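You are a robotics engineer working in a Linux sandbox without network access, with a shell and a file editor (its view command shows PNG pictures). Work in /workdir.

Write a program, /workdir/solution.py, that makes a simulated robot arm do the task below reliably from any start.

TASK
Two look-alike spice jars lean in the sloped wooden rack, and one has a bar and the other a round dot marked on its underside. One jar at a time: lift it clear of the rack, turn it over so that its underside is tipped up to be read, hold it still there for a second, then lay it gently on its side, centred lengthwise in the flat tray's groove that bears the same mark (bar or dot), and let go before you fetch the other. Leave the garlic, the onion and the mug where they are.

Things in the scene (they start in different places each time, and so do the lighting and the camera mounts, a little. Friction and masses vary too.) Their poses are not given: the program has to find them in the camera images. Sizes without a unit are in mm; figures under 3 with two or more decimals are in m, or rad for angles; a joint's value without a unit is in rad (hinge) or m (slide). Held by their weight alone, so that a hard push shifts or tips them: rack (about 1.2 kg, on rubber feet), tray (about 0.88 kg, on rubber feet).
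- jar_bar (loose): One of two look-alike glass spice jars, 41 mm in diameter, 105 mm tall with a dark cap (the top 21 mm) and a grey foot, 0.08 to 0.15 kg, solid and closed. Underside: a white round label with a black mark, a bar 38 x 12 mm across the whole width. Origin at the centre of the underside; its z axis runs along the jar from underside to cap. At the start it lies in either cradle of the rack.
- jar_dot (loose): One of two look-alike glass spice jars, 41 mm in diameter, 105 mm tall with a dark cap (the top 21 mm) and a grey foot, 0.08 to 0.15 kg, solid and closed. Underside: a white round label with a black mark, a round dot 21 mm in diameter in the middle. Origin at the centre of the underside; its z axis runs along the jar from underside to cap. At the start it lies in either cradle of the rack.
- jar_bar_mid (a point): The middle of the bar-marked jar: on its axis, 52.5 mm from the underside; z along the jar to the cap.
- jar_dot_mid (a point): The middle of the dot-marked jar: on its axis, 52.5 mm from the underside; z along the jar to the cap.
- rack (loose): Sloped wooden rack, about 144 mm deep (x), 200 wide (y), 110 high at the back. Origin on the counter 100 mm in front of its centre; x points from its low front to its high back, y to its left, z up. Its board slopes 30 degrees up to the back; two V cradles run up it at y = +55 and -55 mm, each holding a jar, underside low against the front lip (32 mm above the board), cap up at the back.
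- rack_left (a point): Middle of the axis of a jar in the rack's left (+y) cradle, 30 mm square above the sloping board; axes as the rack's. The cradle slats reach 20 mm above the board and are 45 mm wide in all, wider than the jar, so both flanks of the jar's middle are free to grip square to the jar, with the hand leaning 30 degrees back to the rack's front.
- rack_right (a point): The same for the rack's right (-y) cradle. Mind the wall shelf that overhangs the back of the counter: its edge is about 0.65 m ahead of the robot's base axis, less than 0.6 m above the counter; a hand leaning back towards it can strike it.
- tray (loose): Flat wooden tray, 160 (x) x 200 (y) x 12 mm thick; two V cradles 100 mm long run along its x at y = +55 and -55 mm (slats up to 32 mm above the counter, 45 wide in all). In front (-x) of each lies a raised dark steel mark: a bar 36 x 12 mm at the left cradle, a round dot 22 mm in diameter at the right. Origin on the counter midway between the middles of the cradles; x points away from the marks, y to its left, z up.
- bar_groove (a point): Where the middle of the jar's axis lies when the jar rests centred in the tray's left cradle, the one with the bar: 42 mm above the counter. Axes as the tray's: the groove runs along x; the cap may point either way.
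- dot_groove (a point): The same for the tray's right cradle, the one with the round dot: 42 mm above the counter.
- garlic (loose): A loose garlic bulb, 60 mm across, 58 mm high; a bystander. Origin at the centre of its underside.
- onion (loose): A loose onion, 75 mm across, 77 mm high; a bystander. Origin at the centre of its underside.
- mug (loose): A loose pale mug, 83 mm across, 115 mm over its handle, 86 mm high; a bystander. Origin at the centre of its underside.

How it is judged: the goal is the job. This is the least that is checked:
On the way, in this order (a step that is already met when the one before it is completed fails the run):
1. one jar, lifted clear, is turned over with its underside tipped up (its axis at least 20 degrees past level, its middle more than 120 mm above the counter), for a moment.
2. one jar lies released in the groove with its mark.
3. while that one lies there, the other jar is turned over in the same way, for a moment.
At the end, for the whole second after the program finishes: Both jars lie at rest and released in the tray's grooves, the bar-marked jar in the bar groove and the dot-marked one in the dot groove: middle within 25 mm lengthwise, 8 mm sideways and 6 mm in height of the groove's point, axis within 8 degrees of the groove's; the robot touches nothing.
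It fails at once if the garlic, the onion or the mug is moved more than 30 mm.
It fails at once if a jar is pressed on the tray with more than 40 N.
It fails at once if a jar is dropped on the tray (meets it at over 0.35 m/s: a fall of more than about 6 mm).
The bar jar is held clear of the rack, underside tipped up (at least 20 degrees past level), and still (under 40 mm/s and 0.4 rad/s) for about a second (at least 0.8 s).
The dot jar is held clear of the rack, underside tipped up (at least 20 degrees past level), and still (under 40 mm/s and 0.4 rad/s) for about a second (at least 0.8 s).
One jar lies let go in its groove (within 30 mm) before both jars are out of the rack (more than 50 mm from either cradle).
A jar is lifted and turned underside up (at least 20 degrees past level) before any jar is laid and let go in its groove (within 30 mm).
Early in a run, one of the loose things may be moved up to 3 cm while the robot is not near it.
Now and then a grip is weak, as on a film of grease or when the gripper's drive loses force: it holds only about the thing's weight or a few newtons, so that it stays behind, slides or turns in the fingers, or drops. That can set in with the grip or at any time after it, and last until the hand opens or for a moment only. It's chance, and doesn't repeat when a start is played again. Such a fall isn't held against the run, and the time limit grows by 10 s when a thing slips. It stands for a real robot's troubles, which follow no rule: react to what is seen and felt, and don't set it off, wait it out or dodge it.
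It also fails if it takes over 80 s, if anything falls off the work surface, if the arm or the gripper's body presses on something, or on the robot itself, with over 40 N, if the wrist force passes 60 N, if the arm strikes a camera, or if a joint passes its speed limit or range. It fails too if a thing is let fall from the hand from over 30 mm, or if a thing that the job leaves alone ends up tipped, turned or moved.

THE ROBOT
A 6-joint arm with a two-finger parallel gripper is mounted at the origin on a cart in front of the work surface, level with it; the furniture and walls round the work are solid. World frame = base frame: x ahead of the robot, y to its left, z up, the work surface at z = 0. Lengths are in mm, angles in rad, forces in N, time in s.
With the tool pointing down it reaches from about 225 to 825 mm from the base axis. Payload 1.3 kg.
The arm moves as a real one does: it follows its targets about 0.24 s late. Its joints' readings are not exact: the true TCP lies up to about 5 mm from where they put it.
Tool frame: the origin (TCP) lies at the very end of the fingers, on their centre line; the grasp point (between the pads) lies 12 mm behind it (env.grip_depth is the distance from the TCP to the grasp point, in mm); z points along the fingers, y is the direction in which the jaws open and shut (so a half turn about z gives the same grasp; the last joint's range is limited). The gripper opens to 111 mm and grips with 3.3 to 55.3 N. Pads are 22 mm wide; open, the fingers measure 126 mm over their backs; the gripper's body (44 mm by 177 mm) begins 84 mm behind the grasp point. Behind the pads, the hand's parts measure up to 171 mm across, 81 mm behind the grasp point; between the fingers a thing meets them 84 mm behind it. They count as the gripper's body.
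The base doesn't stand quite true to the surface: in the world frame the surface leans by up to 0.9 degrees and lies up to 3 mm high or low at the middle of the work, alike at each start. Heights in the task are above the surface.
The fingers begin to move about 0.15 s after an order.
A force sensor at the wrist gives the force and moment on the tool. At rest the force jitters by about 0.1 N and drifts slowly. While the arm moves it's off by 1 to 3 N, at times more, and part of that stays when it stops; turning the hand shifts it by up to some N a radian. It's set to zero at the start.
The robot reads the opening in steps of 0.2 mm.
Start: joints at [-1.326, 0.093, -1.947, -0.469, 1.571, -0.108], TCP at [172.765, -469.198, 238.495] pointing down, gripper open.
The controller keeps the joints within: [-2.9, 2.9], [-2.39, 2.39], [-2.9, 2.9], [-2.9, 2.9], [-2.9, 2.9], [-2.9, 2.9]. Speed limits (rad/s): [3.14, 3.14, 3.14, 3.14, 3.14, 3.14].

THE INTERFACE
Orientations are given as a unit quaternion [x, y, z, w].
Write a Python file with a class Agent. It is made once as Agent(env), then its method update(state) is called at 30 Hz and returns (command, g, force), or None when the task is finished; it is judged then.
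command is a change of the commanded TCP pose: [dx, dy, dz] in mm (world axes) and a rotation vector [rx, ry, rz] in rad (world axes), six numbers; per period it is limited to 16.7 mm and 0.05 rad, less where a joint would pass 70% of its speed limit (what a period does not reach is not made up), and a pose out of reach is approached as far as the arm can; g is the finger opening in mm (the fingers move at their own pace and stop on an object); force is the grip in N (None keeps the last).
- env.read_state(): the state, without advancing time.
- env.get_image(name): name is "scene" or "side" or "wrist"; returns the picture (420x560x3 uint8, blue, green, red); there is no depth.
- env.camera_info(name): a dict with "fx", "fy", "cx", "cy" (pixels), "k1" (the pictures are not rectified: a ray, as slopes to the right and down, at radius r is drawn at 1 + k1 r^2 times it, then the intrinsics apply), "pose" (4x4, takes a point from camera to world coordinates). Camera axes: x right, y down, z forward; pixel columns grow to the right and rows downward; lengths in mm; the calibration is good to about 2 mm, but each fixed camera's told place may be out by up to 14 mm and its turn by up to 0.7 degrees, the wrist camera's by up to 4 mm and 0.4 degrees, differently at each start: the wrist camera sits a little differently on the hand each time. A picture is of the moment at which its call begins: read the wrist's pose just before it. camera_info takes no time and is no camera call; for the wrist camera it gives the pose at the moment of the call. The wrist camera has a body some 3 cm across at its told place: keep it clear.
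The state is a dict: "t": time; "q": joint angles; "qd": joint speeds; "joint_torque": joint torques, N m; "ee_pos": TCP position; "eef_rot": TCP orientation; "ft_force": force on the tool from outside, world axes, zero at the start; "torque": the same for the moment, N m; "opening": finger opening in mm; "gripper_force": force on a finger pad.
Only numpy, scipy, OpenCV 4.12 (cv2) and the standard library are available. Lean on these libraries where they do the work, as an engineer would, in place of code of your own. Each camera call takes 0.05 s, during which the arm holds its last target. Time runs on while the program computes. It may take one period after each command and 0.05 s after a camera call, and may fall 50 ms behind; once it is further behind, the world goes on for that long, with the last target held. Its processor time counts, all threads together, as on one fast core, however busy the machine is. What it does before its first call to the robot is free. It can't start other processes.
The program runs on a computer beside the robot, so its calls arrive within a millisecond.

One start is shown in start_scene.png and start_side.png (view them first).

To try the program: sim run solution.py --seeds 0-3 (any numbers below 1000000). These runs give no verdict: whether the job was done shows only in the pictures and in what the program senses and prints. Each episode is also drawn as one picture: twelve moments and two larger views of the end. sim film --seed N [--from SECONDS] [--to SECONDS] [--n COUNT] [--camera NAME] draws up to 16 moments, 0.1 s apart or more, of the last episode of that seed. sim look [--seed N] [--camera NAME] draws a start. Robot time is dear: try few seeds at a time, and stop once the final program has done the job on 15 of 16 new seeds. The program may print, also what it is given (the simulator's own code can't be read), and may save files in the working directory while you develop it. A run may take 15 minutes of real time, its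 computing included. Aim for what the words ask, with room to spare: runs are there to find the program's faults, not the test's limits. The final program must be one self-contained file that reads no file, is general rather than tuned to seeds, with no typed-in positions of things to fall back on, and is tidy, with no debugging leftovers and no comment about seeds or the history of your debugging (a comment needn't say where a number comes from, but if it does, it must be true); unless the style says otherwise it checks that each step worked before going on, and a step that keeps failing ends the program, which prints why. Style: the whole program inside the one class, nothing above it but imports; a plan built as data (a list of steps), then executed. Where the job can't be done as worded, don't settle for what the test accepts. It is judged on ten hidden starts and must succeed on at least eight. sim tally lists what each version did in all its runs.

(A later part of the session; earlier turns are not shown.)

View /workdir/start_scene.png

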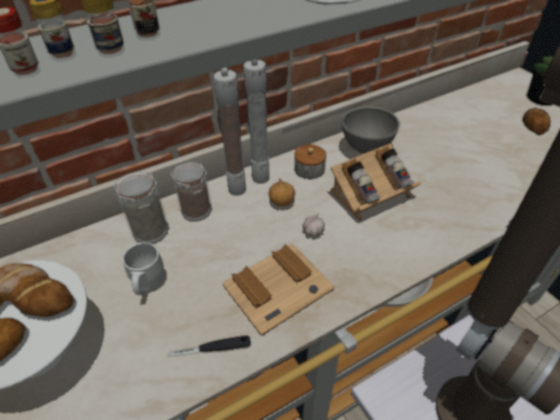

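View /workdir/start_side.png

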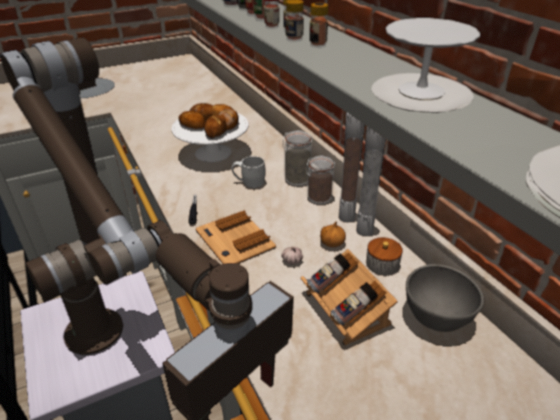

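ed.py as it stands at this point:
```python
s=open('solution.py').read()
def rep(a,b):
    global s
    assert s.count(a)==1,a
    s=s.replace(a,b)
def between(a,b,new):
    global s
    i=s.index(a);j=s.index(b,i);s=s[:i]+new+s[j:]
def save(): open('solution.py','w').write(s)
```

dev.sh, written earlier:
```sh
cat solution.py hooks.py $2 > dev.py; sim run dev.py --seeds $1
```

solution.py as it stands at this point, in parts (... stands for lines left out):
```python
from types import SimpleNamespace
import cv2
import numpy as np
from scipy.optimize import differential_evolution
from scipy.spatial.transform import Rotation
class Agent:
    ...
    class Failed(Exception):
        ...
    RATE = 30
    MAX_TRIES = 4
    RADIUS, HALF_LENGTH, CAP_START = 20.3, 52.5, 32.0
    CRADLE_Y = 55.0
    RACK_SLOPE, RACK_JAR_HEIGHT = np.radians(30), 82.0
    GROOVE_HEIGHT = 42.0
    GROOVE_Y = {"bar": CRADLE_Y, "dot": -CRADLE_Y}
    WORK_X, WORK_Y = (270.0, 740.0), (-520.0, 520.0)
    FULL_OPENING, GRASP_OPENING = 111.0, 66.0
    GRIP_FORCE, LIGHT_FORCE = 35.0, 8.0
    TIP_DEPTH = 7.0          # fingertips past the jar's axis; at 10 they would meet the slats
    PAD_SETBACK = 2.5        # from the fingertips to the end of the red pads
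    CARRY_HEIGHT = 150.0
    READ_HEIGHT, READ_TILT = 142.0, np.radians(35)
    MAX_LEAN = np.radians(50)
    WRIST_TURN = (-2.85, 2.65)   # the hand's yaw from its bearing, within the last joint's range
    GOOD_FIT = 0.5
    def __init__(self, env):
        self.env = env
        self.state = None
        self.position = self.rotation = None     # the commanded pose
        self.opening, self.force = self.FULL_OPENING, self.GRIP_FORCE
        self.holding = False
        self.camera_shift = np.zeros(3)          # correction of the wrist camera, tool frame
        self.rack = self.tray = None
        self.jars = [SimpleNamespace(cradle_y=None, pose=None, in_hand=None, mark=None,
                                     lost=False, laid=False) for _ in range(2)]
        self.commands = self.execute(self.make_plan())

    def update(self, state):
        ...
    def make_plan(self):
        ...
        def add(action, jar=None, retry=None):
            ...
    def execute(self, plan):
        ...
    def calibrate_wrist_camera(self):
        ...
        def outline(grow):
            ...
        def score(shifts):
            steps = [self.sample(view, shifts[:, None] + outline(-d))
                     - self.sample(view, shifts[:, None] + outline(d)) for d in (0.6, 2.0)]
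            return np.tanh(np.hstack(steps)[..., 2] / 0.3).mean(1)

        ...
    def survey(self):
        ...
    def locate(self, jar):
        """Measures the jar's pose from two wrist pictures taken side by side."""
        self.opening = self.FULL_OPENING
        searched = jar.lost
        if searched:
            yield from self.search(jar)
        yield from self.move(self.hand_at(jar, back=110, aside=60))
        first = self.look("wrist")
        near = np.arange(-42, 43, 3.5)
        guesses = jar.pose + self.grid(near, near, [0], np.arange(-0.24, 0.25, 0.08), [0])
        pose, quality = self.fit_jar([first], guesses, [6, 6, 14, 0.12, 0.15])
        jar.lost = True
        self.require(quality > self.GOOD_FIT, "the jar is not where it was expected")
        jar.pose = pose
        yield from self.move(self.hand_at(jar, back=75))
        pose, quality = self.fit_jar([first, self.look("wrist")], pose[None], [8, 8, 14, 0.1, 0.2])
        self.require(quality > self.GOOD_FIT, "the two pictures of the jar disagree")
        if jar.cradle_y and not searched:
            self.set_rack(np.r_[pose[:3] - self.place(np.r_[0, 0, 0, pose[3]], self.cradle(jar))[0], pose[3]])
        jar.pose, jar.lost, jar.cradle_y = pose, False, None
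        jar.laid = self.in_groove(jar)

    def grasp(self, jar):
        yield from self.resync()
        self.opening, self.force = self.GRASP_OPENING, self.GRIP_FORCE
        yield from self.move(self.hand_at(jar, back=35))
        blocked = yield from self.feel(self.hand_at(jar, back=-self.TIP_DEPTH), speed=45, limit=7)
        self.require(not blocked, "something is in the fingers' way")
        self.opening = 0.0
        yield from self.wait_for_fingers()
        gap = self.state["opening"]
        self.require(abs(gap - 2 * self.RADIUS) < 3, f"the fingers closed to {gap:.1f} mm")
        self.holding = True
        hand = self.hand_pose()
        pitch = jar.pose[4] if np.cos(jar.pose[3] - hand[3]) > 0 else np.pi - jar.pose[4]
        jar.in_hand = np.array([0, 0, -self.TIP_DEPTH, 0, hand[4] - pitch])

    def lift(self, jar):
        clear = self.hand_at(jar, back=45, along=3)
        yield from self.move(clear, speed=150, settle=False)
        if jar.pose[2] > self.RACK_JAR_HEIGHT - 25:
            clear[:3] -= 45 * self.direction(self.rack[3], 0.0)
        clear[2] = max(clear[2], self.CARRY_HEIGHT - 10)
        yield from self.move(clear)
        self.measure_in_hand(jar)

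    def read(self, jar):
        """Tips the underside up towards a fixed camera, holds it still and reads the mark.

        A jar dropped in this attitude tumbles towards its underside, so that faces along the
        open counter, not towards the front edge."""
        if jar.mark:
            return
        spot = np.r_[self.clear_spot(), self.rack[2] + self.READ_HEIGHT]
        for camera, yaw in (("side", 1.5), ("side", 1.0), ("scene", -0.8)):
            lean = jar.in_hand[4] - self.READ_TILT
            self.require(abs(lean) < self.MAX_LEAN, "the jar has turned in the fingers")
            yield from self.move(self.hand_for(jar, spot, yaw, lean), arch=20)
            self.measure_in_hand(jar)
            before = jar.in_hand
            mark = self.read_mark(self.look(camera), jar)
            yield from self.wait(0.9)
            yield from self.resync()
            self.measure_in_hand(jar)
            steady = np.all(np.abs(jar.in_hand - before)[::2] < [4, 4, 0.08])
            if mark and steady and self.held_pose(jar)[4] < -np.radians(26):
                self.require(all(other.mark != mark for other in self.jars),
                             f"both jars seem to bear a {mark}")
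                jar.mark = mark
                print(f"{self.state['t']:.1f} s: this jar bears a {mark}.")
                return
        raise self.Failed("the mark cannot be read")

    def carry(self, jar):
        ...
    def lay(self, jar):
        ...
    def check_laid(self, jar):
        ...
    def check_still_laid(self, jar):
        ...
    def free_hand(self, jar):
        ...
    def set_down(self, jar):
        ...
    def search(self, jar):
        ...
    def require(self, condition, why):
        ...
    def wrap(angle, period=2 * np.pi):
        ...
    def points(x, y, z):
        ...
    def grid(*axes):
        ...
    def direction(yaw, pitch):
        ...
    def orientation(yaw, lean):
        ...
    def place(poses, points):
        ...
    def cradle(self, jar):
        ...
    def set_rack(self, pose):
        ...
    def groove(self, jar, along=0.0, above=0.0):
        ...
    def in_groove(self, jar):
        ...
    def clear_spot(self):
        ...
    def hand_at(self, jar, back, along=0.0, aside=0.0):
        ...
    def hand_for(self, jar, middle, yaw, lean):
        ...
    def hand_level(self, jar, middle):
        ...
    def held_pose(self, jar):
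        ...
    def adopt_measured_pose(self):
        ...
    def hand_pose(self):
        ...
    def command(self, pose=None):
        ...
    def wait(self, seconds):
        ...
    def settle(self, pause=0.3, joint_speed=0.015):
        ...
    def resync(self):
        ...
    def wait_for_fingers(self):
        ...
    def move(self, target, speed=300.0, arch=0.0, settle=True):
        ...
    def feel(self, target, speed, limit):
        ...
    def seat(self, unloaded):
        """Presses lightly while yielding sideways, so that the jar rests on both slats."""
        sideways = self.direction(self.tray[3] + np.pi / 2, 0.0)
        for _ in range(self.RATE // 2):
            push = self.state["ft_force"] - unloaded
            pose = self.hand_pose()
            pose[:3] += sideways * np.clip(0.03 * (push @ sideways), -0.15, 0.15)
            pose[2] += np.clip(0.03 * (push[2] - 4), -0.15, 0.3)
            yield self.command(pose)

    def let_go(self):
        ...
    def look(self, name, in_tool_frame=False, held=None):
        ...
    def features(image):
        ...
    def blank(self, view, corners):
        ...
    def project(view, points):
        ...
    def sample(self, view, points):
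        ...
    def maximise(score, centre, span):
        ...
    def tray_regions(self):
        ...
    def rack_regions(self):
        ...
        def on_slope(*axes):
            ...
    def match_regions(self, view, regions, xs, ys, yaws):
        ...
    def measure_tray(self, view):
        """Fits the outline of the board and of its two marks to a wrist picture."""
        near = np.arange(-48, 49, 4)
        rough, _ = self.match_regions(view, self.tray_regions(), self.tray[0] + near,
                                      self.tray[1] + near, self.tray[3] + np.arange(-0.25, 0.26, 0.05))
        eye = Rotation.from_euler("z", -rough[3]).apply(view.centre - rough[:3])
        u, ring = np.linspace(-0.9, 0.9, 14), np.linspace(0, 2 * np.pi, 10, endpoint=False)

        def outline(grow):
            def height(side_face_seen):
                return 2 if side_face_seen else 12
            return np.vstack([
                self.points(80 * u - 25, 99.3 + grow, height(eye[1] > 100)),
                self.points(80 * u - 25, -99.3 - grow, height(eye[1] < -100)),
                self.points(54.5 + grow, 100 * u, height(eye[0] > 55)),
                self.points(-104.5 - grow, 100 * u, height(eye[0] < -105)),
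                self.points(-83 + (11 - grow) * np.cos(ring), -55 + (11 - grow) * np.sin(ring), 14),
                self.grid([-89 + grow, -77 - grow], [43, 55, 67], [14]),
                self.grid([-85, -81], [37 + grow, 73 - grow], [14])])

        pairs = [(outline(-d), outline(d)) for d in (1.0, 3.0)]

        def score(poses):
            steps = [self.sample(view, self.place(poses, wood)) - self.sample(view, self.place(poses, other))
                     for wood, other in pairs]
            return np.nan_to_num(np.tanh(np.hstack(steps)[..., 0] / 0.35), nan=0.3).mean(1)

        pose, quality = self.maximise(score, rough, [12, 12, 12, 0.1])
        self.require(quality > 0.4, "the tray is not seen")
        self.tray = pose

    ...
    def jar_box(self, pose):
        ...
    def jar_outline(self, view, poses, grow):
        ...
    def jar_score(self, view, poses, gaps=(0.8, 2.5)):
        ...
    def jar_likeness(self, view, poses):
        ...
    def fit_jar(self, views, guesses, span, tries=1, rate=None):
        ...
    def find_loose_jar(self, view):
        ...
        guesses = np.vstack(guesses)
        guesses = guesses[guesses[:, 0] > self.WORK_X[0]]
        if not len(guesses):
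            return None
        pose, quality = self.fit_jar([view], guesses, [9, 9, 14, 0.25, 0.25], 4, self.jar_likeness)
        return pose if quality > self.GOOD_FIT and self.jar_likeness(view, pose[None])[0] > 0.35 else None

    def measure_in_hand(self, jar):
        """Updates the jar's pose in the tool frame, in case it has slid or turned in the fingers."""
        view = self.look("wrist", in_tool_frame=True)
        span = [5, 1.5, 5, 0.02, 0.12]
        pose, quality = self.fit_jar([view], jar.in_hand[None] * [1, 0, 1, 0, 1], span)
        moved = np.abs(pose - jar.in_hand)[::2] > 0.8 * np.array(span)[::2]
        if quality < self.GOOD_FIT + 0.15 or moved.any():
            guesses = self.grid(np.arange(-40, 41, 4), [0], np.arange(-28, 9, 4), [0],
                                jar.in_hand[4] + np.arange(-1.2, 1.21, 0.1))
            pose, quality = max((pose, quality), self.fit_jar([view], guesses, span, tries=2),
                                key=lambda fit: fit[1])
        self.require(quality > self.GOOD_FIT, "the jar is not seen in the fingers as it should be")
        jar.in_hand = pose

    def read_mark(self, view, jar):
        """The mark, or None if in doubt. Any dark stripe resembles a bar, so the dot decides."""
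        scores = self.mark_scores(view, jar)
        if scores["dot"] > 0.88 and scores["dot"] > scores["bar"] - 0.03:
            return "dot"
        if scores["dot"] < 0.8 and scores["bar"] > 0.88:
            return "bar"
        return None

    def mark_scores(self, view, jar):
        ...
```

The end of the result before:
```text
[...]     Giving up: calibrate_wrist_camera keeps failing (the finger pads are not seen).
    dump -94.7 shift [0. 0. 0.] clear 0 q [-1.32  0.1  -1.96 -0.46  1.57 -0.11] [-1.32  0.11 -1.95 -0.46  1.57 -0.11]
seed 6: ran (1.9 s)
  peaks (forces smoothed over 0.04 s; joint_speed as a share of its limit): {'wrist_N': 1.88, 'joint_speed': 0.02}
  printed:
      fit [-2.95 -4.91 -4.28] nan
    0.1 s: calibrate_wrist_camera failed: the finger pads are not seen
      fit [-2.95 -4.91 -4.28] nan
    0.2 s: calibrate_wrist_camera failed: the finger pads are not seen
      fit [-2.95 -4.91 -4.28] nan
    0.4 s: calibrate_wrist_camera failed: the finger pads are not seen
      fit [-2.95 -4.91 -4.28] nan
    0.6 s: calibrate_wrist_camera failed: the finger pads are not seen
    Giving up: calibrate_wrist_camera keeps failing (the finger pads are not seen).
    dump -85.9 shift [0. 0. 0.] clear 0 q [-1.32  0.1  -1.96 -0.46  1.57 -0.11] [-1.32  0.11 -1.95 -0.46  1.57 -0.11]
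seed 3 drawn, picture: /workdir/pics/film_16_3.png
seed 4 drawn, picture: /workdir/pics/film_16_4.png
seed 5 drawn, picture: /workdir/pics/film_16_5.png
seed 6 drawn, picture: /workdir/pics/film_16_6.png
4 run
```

```bash
cd /workdir; sed -i 's|return np.tanh(np.hstack(steps)\[..., 2\] / 0.3).mean(1)|return np.nan_to_num(np.tanh(np.hstack(steps)[..., 2] / 0.3)).mean(1)|' solution.py; sh dev.sh 3-5
```

```text
seed 3: ran (48.3 s, 2.08 s of it while the program computed)
  peaks (forces smoothed over 0.04 s; joint_speed as a share of its limit): {'wrist_N': 6.03, 'joint_speed': 0.54}
  printed:
      fit [ 0.94 -0.09 -1.84] 0.48
     0.1 regions [440.   180.     0.    -0.15] 1.00
     0.1 regions [ 520. -180.    0.    0.] 0.91
     3.8 jar1 [ 518.44 -136.76   75.94    0.03    0.51] 0.91 n=4375 cpu 0.12
     5.0 jar2 [ 518.07 -136.48   76.26    0.03    0.52] 0.91 n=1 cpu 0.16
     9.7 hand [-1.01  0.35 -3.25 -0.   -0.03] 0.86 n=1 cpu 0.13
     12.4 hand [-0.45 -0.2  -8.21 -0.    0.01] 0.87 n=1 cpu 0.11
     12.4 hand [-0.49 -0.2  -8.15 -0.    0.01] 0.87 n=5250 cpu 0.24
      marks {'bar': 0.97, 'dot': 0.64}
     13.8 hand [-0.52 -0.16 -7.94 -0.    0.01] 0.87 n=1 cpu 0.13
    13.8 s: this jar bears a bar.
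     16.9 hand [ 0.05 -0.34 -8.82 -0.    0.01] 0.84 n=1 cpu 0.20
     16.9 regions [472.   168.     0.    -0.15] 0.85
      fit [465.42 164.05  -5.9   -0.13] 0.64
     18.4 hand [-0.17 -0.17 -7.93 -0.   -0.  ] 0.84 n=1 cpu 0.11
     21.0 seat [ 0.71 -0.08 -0.02] F [0.99 0.27 7.13] peak 7.8 off [ 2.12 -2.    1.81] gap 40.198
     23.6 jar1 [475.05 217.13  37.46  -0.13   0.  ] 0.94 n=441 cpu 0.16
     26.1 jar1 [ 521.51 -246.73   75.19    0.03    0.52] 0.92 n=4375 cpu 0.16
     27.3 jar2 [ 520.96 -246.44   75.88    0.03    0.52] 0.92 n=1 cpu 0.18
     32.0 hand [-0.7   0.26 -3.39 -0.   -0.03] 0.85 n=1 cpu 0.14
     34.6 hand [-0.26 -0.19 -7.95 -0.    0.01] 0.87 n=1 cpu 0.11
     34.6 hand [-0.25 -0.17 -7.95 -0.    0.01] 0.87 n=5250 cpu 0.31
      marks {'bar': 0.78, 'dot': 0.98}
     36.1 hand [-0.11 -0.17 -7.9  -0.    0.  ] 0.87 n=1 cpu 0.11
    36.1 s: this jar bears a dot.
     38.8 hand [ 0.04 -0.28 -7.87 -0.    0.01] 0.82 n=1 cpu 0.11
     38.8 regions [465.42 164.05   0.    -0.13] 0.72
      fit [464.71 163.72  -5.1   -0.13] 0.57
     40.1 hand [-0.33  0.2  -5.58 -0.01 -0.02] 0.84 n=1 cpu 0.14
     42.9 seat [ 0.46 -0.17 -0.16] F [1.47 0.22 6.9 ] peak 7.1 off [ 2.08 -1.93 -1.49] gap 40.198
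     45.5 jar1 [459.77 108.03  36.33  -0.13   0.01] 0.93 n=441 cpu 0.10
     46.8 jar1 [475.05 217.11  37.39  -0.13   0.01] 0.94 n=441 cpu 0.16
    Both jars lie in their grooves.
    dump -100.6 shift [-0.94  0.09  1.84] clear 40 q [-1.32 -0.   -2.54 -1.93  1.03 -2.24] [ 0.44  0.67 -1.95 -0.46  1.93  0.59]
seed 4: ran (48.65 s, 1.4 s of it while the program computed)
  peaks (forces smoothed over 0.04 s; joint_speed as a share of its limit): {'wrist_N': 3.56, 'joint_speed': 0.53}
  printed:
      fit [1.63 0.14 3.23] 0.32
     0.1 regions [ 470.   -190.      0.     -0.15] 0.93
     0.1 regions [560.   180.     0.    -0.15] 0.88
     4.6 jar1 [554.08 117.61  76.28  -0.16   0.51] 0.89 n=4375 cpu 0.12
     5.7 jar2 [553.25 118.37  77.69  -0.16   0.51] 0.88 n=1 cpu 0.17
     10.3 hand [-0.68  0.09 -4.12 -0.   -0.03] 0.83 n=1 cpu 0.10
     13.0 hand [-0.7   0.17 -2.42 -0.   -0.05] 0.84 n=1 cpu 0.12
      marks {'bar': 0.98, 'dot': 0.62}
     14.2 hand [-0.7   0.17 -2.34 -0.   -0.05] 0.84 n=1 cpu 0.15
    14.2 s: this jar bears a bar.
     16.6 hand [-0.82  0.27 -2.15 -0.   -0.05] 0.81 n=1 cpu 0.10
     16.6 regions [ 490.   -198.      0.     -0.15] 0.86
      fit [ 486.87 -203.73   -7.32   -0.12] 0.66
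     18.0 hand [-0.7   0.14 -4.02 -0.   -0.03] 0.82 n=1 cpu 0.15
     21.0 seat [ 0.33  0.13 -0.31] F [ 0.99 -0.59  4.45] peak 4.9 off [ 0.37 -2.08 -1.92] gap 40.198
     23.7 jar1 [ 494.27 -150.57   34.89   -0.12   -0.  ] 0.92 n=441 cpu 0.09
     26.1 jar1 [573.02 226.08  76.79  -0.17   0.51] 0.89 n=4375 cpu 0.17
     27.4 jar2 [572.26 226.71  77.98  -0.16   0.52] 0.88 n=1 cpu 0.16
     32.1 hand [-0.91  0.16 -3.8  -0.   -0.03] 0.84 n=1 cpu 0.14
     35.2 hand [-1.08  0.24 -1.73 -0.   -0.05] 0.84 n=1 cpu 0.11
      marks {'bar': 0.64, 'dot': 0.99}
     36.4 hand [-1.07  0.25 -1.7  -0.   -0.04] 0.84 n=1 cpu 0.14
    36.4 s: this jar bears a dot.
     38.9 hand [-0.82 -0.27 -6.33  0.   -0.01] 0.82 n=1 cpu 0.14
     38.9 hand [-0.77 -0.28 -6.37  0.   -0.01] 0.82 n=5250 cpu 0.32
     38.9 regions [ 486.87 -203.73    0.     -0.07] 0.75
      fit [ 485.57 -203.92   -6.52   -0.13] 0.61
     40.4 hand [-0.66 -0.24 -6.53  0.   -0.01] 0.82 n=1 cpu 0.14
     43.2 seat [ 0.62  0.   -0.05] F [ 0.39 -0.52  3.98] peak 4.6 off [ 0.39 -1.44 -1.09] gap 40.198
     45.8 jar1 [ 479.56 -259.59   34.16   -0.13   -0.  ] 0.92 n=441 cpu 0.16
     47.2 jar1 [ 494.51 -150.47   35.65   -0.12    0.01] 0.92 n=441 cpu 0.13
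    Both jars lie in their grooves.
    dump -95.0 shift [-1.63 -0.14 -3.23] clear 67 q [-1.32 -0.06 -2.43 -1.87  1.02 -2.21] [ 0.54  0.72 -1.87 -0.46  1.68  0.64]
seed 5: ran (48.8 s, 1.38 s of it while the program computed)
  peaks (forces smoothed over 0.04 s; joint_speed as a share of its limit): {'wrist_N': 6.28, 'joint_speed': 0.53}
  printed:
      fit [3.52 0.67 1.23] 0.52
     0.1 regions [490.   210.     0.    -0.15] 0.94
     0.1 regions [ 520. -200.    0.    0.] 0.88
     3.8 jar1 [ 523.08 -149.69   75.03   -0.09    0.51] 0.92 n=4375 cpu 0.11
     4.9 jar2 [ 522.28 -148.96   76.41   -0.09    0.52] 0.91 n=1 cpu 0.20
     9.7 hand [-0.76  0.26 -5.41  0.   -0.02] 0.86 n=1 cpu 0.11
     12.6 hand [-0.98  0.15 -6.47  0.   -0.  ] 0.86 n=1 cpu 0.13
      marks {'bar': 0.98, 'dot': 0.63}
     13.8 hand [-0.94  0.15 -6.54  0.   -0.  ] 0.86 n=1 cpu 0.14
    13.8 s: this jar bears a bar.
     17.0 hand [-1.12  0.69 -1.9  -0.   -0.05] 0.86 n=1 cpu 0.15
     17.0 hand [-0.9   0.33 -4.99 -0.   -0.02] 0.86 n=5250 cpu 0.28
     17.0 regions [462.  210.    0.   -0.2] 0.66
      fit [455.09 214.16  -5.17  -0.18] 0.58
     18.4 hand [-0.56  0.26 -5.47 -0.   -0.02] 0.85 n=1 cpu 0.15
     21.3 seat [ 0.13 -0.18 -0.18] F [ 1.28 -0.77  6.42] peak 6.5 off [ 1.66 -1.13 -1.14] gap 40.198
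     24.2 jar1 [466.55 267.51  36.96  -0.18   0.01] 0.94 n=441 cpu 0.12
     26.8 jar1 [ 512.74 -259.17   74.87   -0.09    0.52] 0.93 n=4375 cpu 0.12
     27.9 jar2 [ 512.21 -258.5    75.99   -0.09    0.52] 0.91 n=1 cpu 0.19
     32.6 hand [-0.7   0.26 -5.16  0.   -0.02] 0.85 n=1 cpu 0.10
     35.4 hand [-0.65  0.13 -6.8  -0.   -0.  ] 0.86 n=1 cpu 0.21
      marks {'bar': 0.62, 'dot': 0.98}
     36.5 hand [-0.76  0.09 -6.65  0.   -0.  ] 0.86 n=1 cpu 0.21
    36.5 s: this jar bears a dot.
     39.4 hand [-0.47  0.14 -7.04 -0.   -0.  ] 0.85 n=1 cpu 0.11
     39.4 regions [455.09 218.16   0.    -0.18] 0.74
      fit [454.28 214.13  -5.11  -0.18] 0.59
     40.7 hand [-0.73  0.24 -6.37 -0.    0.  ] 0.86 n=1 cpu 0.11
     43.4 seat [ 0.44 -0.1  -0.06] F [-1.   -0.59  7.83] peak 7.8 off [ 1.83 -1.01 -0.49] gap 40.198
     46.1 jar1 [446.91 159.35  36.81  -0.19   0.  ] 0.94 n=441 cpu 0.14
     47.4 jar1 [466.41 267.48  37.12  -0.18   0.01] 0.94 n=441 cpu 0.10
    Both jars lie in their grooves.
    dump -94.7 shift [-3.52 -0.67 -1.23] clear 30 q [-1.32  0.01 -2.53 -1.95  1.04 -2.27] [ 0.45  0.68 -1.95 -0.45  1.88  0.62]
seed 3 drawn, picture: /workdir/pics/film_19_3.png
seed 4 drawn, picture: /workdir/pics/film_19_4.png
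seed 5 drawn, picture: /workdir/pics/film_19_5.png
3 run
```

```bash
cd /workdir; cat > t5.py <<'E'
import pickle,cv2,numpy as np,glob,time,sys
from solution import Agent
np.set_printoptions(precision=2,suppress=True,linewidth=170)
A=Agent.__new__(Agent);I=[]
for f in ['d/r-100.6.pkl','d/r-95.0.pkl','d/r-94.7.pkl']:
    V,L,F=pickle.load(open(f,'rb'))
    W=[v for v in V if v.k][1:]
    for v in W[:5]:
        im=cv2.resize(np.clip(v.image*1.4,0,255).astype('u1'),None,fx=3,fy=3,interpolation=cv2.INTER_CUBIC)
        for p in A.project(v,A.jar_outline(v,np.array([[-.5,0,-7,0,0]]),0))[0]: cv2.circle(im,tuple(np.int32((p+.5)*3)),2,(0,255,0),-1)
        I.append(im[440:1200,740:1160])
    F0=[A.features(v.image) for v in W]
    v=W[0];P=A.project(v,A.grid(np.linspace(-35,22,40),np.linspace(-12,12,16),[-25])[None]).astype('f4')
    S=[cv2.remap(x,P,None,1)[0][:,[0,2]] for x in F0]
    print([round(np.corrcoef((S[0]-S[0].mean(0)).ravel(),(x-x.mean(0)).ravel())[0,1].item(),2) for x in S])
    for d in ([1,0,0],[2,0,0],[0,0,2],[0,0,4]):
        P=A.project(v,A.grid(np.linspace(-35,22,40),np.linspace(-12,12,16),[-25])[None]+d).astype('f4');x=cv2.remap(F0[0],P,None,1)[0][:,[0,2]]
        print(d,np.corrcoef((S[0]-S[0].mean(0)).ravel(),(x-x.mean(0)).ravel())[0,1])
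cv2.imwrite('m.png',np.vstack([np.hstack(I[:5]),np.hstack(I[5:10])]))
E
python3 t5.py
```

View /workdir/m.png

```text
[1.0, 0.99, 0.99, 0.98, 0.99, 0.97, 0.94, 0.94, 0.95, 0.95]
[1, 0, 0] 0.8434659732932094
[2, 0, 0] 0.5789345583710495
[0, 0, 2] 0.7282705341587626
[0, 0, 4] 0.401265384371699
[1.0, 0.99, 0.99, 0.99, 0.99, 0.99, 0.99, 0.99, 0.99, 0.99]
[1, 0, 0] 0.8557990722290552
[2, 0, 0] 0.6015923298894744
[0, 0, 2] 0.763152618790019
[0, 0, 4] 0.44718369530927965
[1.0, 0.99, 0.99, 0.99, 0.99, 0.98, 0.96, 0.96, 0.97, 0.97]
[1, 0, 0] 0.8536875513788729
[2, 0, 0] 0.5932460990352614
[0, 0, 2] 0.7604861537347066
[0, 0, 4] 0.4468829966570046
```

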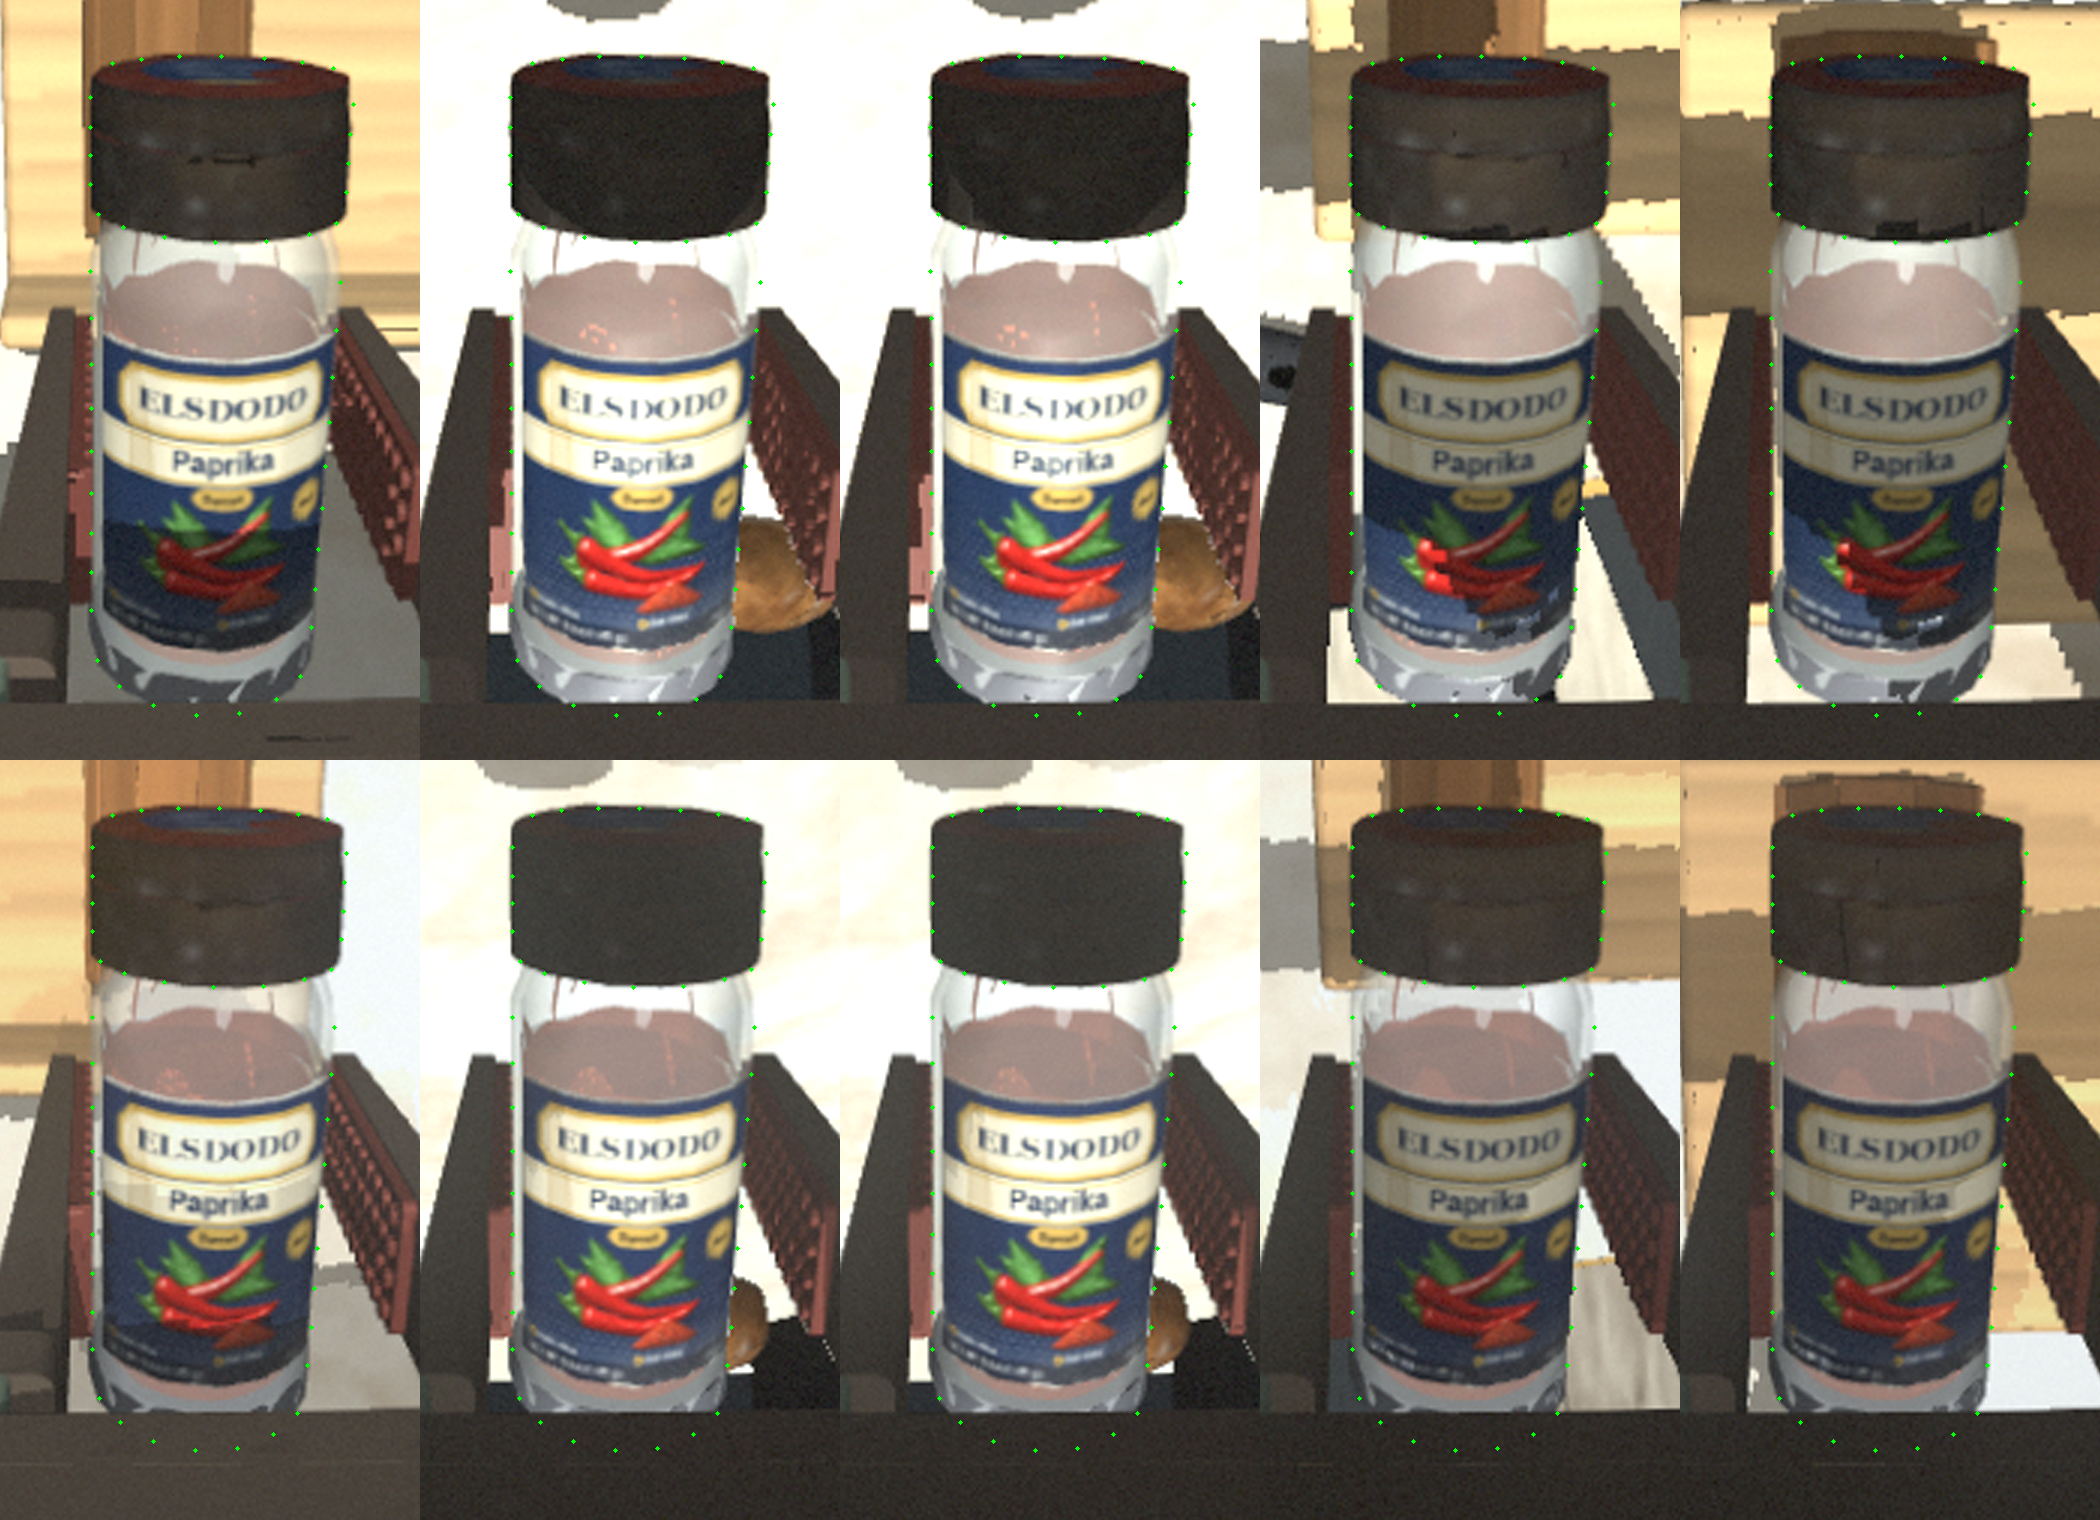

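```bash
cd /workdir; python3 - <<'E'
from ed import *
between('''    def measure_in_hand''','''    def read_mark''','''    def label_colours(self, view, jar):
        """Colour ratios on the side of the held jar that faces the wrist camera."""
        patch = self.grid(np.linspace(-30, 22, 40), np.linspace(-12, 12, 16), [-18])
        points = jar.in_hand[:3] + Rotation.from_euler("y", -self.wrap(jar.in_hand[4], np.pi)).apply(patch)
        colours = self.sample(view, points[None])[0, :, :3:2]
        return np.nan_to_num(colours - np.nanmean(colours, 0)).ravel()

    def moved_in_hand(self, jar):
        """Says if the jar has slid or turned since the last look; if so, measures its new pose."""
        view = self.look("wrist", in_tool_frame=True)
        if np.corrcoef(jar.label, self.label_colours(view, jar))[0, 1] > 0.82:
            return False
        guesses = self.grid(np.arange(-40, 41, 4), [0], np.arange(-28, 9, 4), [0],
                            jar.in_hand[4] + np.arange(-1.2, 1.21, 0.1))
        span = [5, 1.5, 5, 0.02, 0.12]
        pose, quality = max(self.fit_jar([view], jar.in_hand[None] * [1, 0, 1, 0, 1], span),
                            self.fit_jar([view], guesses, span, tries=2), key=lambda fit: fit[1])
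        self.require(quality > self.GOOD_FIT, "the jar is not seen in the fingers as it should be")
        jar.in_hand = pose
        jar.label = self.label_colours(view, jar)
        print(f"{self.state['t']:.1f} s: the jar has shifted in the fingers.")
        return True

''')
rep("""        jar.in_hand = np.array([0, 0, -self.TIP_DEPTH, 0, hand[4] - pitch])
""","""        jar.in_hand = np.array([0, 0, -self.TIP_DEPTH, 0, hand[4] - pitch])
        jar.label = self.label_colours(self.look("wrist", in_tool_frame=True), jar)
""")
rep("""            self.measure_in_hand(jar)
            before = jar.in_hand
""","""            self.moved_in_hand(jar)
""")
rep("""            self.measure_in_hand(jar)
            steady = np.all(np.abs(jar.in_hand - before)[::2] < [4, 4, 0.08])
""","""            steady = not self.moved_in_hand(jar)
""")
import ed
ed.s=ed.s.replace("self.measure_in_hand(jar)","self.moved_in_hand(jar)")
rep("""cradle_y=None, pose=None, in_hand=None, mark=None,
                                     lost""","""cradle_y=None, pose=None, in_hand=None, label=None,
                                     mark=None, lost""")
rep('''        """Presses lightly while yielding sideways, so that the jar rests on both slats."""
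''','''        """Eases the grip and presses lightly, yielding sideways, so that the jar lies on both slats."""
        self.force = self.LIGHT_FORCE
''')
rep("np.arange(-48, 49, 4)","np.arange(-60, 61, 4)")
rep("np.arange(-42, 43, 3.5)","np.arange(-56, 57, 3.5)")
save()
E
sh dev.sh 6-11 > o.txt; grep -v "regions\|  fit\|drawn" o.txt
```

```text
seed 6: ran (47.23 s, 0.74 s of it while the program computed)
  peaks (forces smoothed over 0.04 s; joint_speed as a share of its limit): {'wrist_N': 5.16, 'joint_speed': 0.53}
  printed:
     4.6 jar1 [541.11 116.31  76.22  -0.05   0.51] 0.92 n=7623 cpu 0.21
     5.7 jar2 [540.84 116.91  76.6   -0.05   0.52] 0.91 n=1 cpu 0.20
      marks {'bar': 0.97, 'dot': 0.66}
    14.2 s: this jar bears a bar.
     20.6 seat [ 0.45  0.02 -0.16] F [ 0.71 -0.28  4.89] peak 6.2 off [ 0.67 -1.6  -0.25] gap 40.602
     23.2 jar1 [ 515.44 -130.41   34.03   -0.06   -0.  ] 0.96 n=441 cpu 0.14
     25.5 jar1 [547.51 226.39  76.75  -0.05   0.52] 0.92 n=7623 cpu 0.21
     26.6 jar2 [546.97 226.8   77.37  -0.05   0.52] 0.92 n=1 cpu 0.26
      marks {'bar': 0.59, 'dot': 0.98}
    35.5 s: this jar bears a dot.
     41.9 seat [ 0.28  0.03 -0.12] F [ 1.47 -0.99  5.31] peak 6.3 off [ 0.8  -1.23 -1.25] gap 40.602
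     44.5 jar1 [ 507.33 -240.14   33.1    -0.07   -0.  ] 0.95 n=441 cpu 0.09
     45.8 jar1 [ 515.5  -130.35   34.33   -0.06   -0.  ] 0.96 n=441 cpu 0.15
    Both jars lie in their grooves.
    dump -85.9 shift [-0.58 -1.01  3.3 ] clear 70 q [-1.32 -0.06 -2.49 -1.94  1.05 -2.2 ] [ 0.55  0.71 -1.9  -0.46  1.69  0.53]
seed 7: ran (47.67 s, 0.82 s of it while the program computed)
  peaks (forces smoothed over 0.04 s; joint_speed as a share of its limit): {'wrist_N': 4.54, 'joint_speed': 0.53}
  printed:
     4.2 jar1 [ 535.8  -124.04   76.35   -0.11    0.52] 0.91 n=7623 cpu 0.18
     5.5 jar2 [ 535.21 -123.65   76.69   -0.11    0.52] 0.91 n=1 cpu 0.21
      marks {'bar': 0.97, 'dot': 0.59}
    14.1 s: this jar bears a bar.
     21.1 seat [ 0.41 -0.06 -0.19] F [ 0.23 -0.15  4.72] peak 4.8 off [ 1.25 -1.07  1.05] gap 40.602
     23.7 jar1 [450.2  252.33  36.16   0.14   0.  ] 0.95 n=441 cpu 0.14
     26.1 jar1 [ 523.11 -233.45   75.29   -0.11    0.52] 0.92 n=7623 cpu 0.20
     27.3 jar2 [ 522.62 -232.94   76.02   -0.11    0.52] 0.92 n=1 cpu 0.23
      marks {'bar': 0.57, 'dot': 0.98}
    35.9 s: this jar bears a dot.
     42.3 seat [ 0.42  0.07 -0.14] F [1.33 0.28 5.56] peak 5.5 off [ 1.09 -0.72  0.43] gap 40.602
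     44.9 jar1 [464.94 143.45  35.69   0.14   0.  ] 0.94 n=441 cpu 0.09
     46.2 jar1 [450.22 252.65  36.7    0.14   0.  ] 0.95 n=441 cpu 0.12
    Both jars lie in their grooves.
    dump -121.5 shift [-0.97  1.12  1.24] clear 37 q [-1.32 -0.01 -2.53 -1.95  1.05 -2.21] [ 0.49  0.69 -1.95 -0.46  1.85  0.34]
seed 8: ran (48.79 s, 0.91 s of it while the program computed)
  peaks (forces smoothed over 0.04 s; joint_speed as a share of its limit): {'wrist_N': 5.11, 'joint_speed': 0.47}
  printed:
     4.6 jar1 [539.57 163.79  75.18   0.11   0.51] 0.93 n=7623 cpu 0.21
     5.9 jar2 [538.85 164.79  77.46   0.11   0.52] 0.91 n=1 cpu 0.24
      marks {'bar': 0.81, 'dot': 0.99}
    14.8 s: this jar bears a dot.
     21.1 seat [ 0.32 -0.   -0.11] F [1.2  1.85 5.65] peak 7.1 off [1.18 0.15 0.11] gap 40.602
     23.8 jar1 [ 493.89 -248.38   34.42   -0.06   -0.  ] 0.94 n=441 cpu 0.15
     26.7 jar1 [527.29 273.67  77.09   0.11   0.52] 0.93 n=7623 cpu 0.20
     27.9 jar2 [526.84 274.08  77.77   0.11   0.52] 0.92 n=1 cpu 0.25
      marks {'bar': 0.98, 'dot': 0.63}
    37.0 s: this jar bears a bar.
     43.4 seat [ 0.31 -0.04 -0.12] F [ 1.45 -0.56  5.46] peak 5.7 off [ 1.15 -0.34 -0.91] gap 40.602
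     46.0 jar1 [ 500.92 -138.66   34.84   -0.05    0.  ] 0.95 n=441 cpu 0.08
     47.3 jar1 [ 494.08 -248.44   33.85   -0.05    0.  ] 0.94 n=441 cpu 0.10
    Both jars lie in their grooves.
    dump -115.8 shift [0.2  1.6  1.58] clear 52 q [-1.32 -0.08 -2.47 -1.93  1.06 -2.24] [ 0.61  0.71 -1.9  -0.46  1.7   0.44]
seed 9: ran (46.8 s, 0.98 s of it while the program computed)
  peaks (forces smoothed over 0.04 s; joint_speed as a share of its limit): {'wrist_N': 5.58, 'joint_speed': 0.53}
  printed:
     4.0 jar1 [ 545.99 -105.29   76.09    0.12    0.53] 0.80 n=7623 cpu 0.19
     5.3 jar2 [ 545.02 -104.75   77.04    0.11    0.53] 0.78 n=1 cpu 0.20
      marks {'bar': 0.62, 'dot': 0.98}
    13.8 s: this jar bears a dot.
     20.3 seat [ 0.25  0.08 -0.15] F [ 0.32 -0.24  6.8 ] peak 7.1 off [ 1.6  -0.74  0.61] gap 40.602
     22.9 jar1 [512.81 126.99  36.81   0.17   0.  ] 0.86 n=441 cpu 0.15
     24.9 jar1 [ 557.26 -214.7    75.49    0.11    0.53] 0.80 n=7623 cpu 0.23
     26.1 jar2 [ 556.48 -214.19   76.57    0.11    0.53] 0.79 n=1 cpu 0.16
      marks {'bar': 0.97, 'dot': 0.62}
    34.6 s: this jar bears a bar.
     41.4 seat [ 0.2   0.06 -0.15] F [1.37 0.39 6.34] peak 6.8 off [ 1.57 -0.51  0.21] gap 40.602
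     44.0 jar1 [494.87 235.31  36.3    0.17   0.01] 0.87 n=441 cpu 0.12
     45.4 jar1 [512.82 127.02  36.79   0.17   0.  ] 0.86 n=441 cpu 0.09
    Both jars lie in their grooves.
    dump -113.8 shift [-0.95 -1.58  1.19] clear 45 q [-1.32 -0.01 -2.53 -1.89  1.03 -2.15] [ 0.37  0.69 -1.93 -0.46  1.93  0.2 ]
seed 10: ran (47.43 s, 1.05 s of it while the program computed)
  peaks (forces smoothed over 0.04 s; joint_speed as a share of its limit): {'wrist_N': 5.39, 'joint_speed': 0.53}
  printed:
     4.6 jar1 [556.92 102.59  76.19  -0.15   0.51] 0.93 n=7623 cpu 0.16
     5.9 jar2 [556.16 103.26  77.25  -0.14   0.51] 0.91 n=1 cpu 0.19
      marks {'bar': 0.98, 'dot': 0.65}
    14.5 s: this jar bears a bar.
     20.5 seat [ 0.34  0.05 -0.2 ] F [ 0.19 -0.26  7.15] peak 7.4 off [ 0.64 -0.95  2.08] gap 40.602
     23.1 jar1 [ 463.28 -175.01   33.68    0.14    0.  ] 0.94 n=441 cpu 0.12
     25.7 jar1 [572.63 211.77  77.07  -0.14   0.51] 0.93 n=7623 cpu 0.17
     26.9 jar2 [572.22 212.04  77.27  -0.14   0.52] 0.91 n=1 cpu 0.25
      marks {'bar': 0.76, 'dot': 0.98}
    36.1 s: this jar bears a dot.
     42.1 seat [ 0.28  0.64 -0.77] F [ 1.43 -1.2   2.66] peak 5.3 off [ 0.21 -1.33  0.82] gap 40.602
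     44.8 jar1 [ 476.   -284.35   34.94    0.14   -0.  ] 0.93 n=441 cpu 0.11
     46.0 jar1 [ 463.42 -175.16   33.83    0.14    0.01] 0.94 n=441 cpu 0.11
    Both jars lie in their grooves.
    dump -118.7 shift [ 1.57  2.77 -1.48] clear 69 q [-1.32 -0.05 -2.44 -1.88  1.05 -2.25] [ 0.51  0.72 -1.86 -0.46  1.68  0.59]
seed 11: ran (47.17 s, 0.75 s of it while the program computed)
  peaks (forces smoothed over 0.04 s; joint_speed as a share of its limit): {'wrist_N': 5.93, 'joint_speed': 0.56}
  printed:
     4.7 jar1 [511.6  114.64  76.61  -0.19   0.52] 0.92 n=7623 cpu 0.14
     5.9 jar2 [511.02 115.6   77.94  -0.19   0.52] 0.89 n=1 cpu 0.16
      marks {'bar': 0.98, 'dot': 0.68}
    14.4 s: this jar bears a bar.
     20.4 seat [-0.42  0.18 -1.03] F [ 0.86 -0.3   2.96] peak 4.0 off [ 0.55 -0.16  3.36] gap 40.602
     23.0 jar1 [442.88 -86.54  34.08  -0.15   0.  ] 0.92 n=441 cpu 0.14
     25.3 jar1 [532.51 222.8   77.25  -0.19   0.52] 0.90 n=7623 cpu 0.21
     26.6 jar2 [532.35 223.39  77.7   -0.19   0.52] 0.88 n=1 cpu 0.18
      marks {'bar': 0.81, 'dot': 0.99}
    35.4 s: this jar bears a dot.
     41.8 seat [ 0.33 -0.06 -0.13] F [0.85 1.25 7.31] peak 7.4 off [1.04 0.03 0.05] gap 40.602
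     44.4 jar1 [ 429.31 -195.74   33.     -0.15   -0.  ] 0.95 n=441 cpu 0.10
     45.8 jar1 [442.64 -86.55  33.38  -0.15  -0.  ] 0.92 n=441 cpu 0.08
    Both jars lie in their grooves.
    dump -119.7 shift [ 2.34 -1.06 -0.79] clear 71 q [-1.32 -0.11 -2.55 -1.98  1.04 -2.19] [ 0.58  0.69 -1.95 -0.46  1.69  0.7 ]
6 run
```

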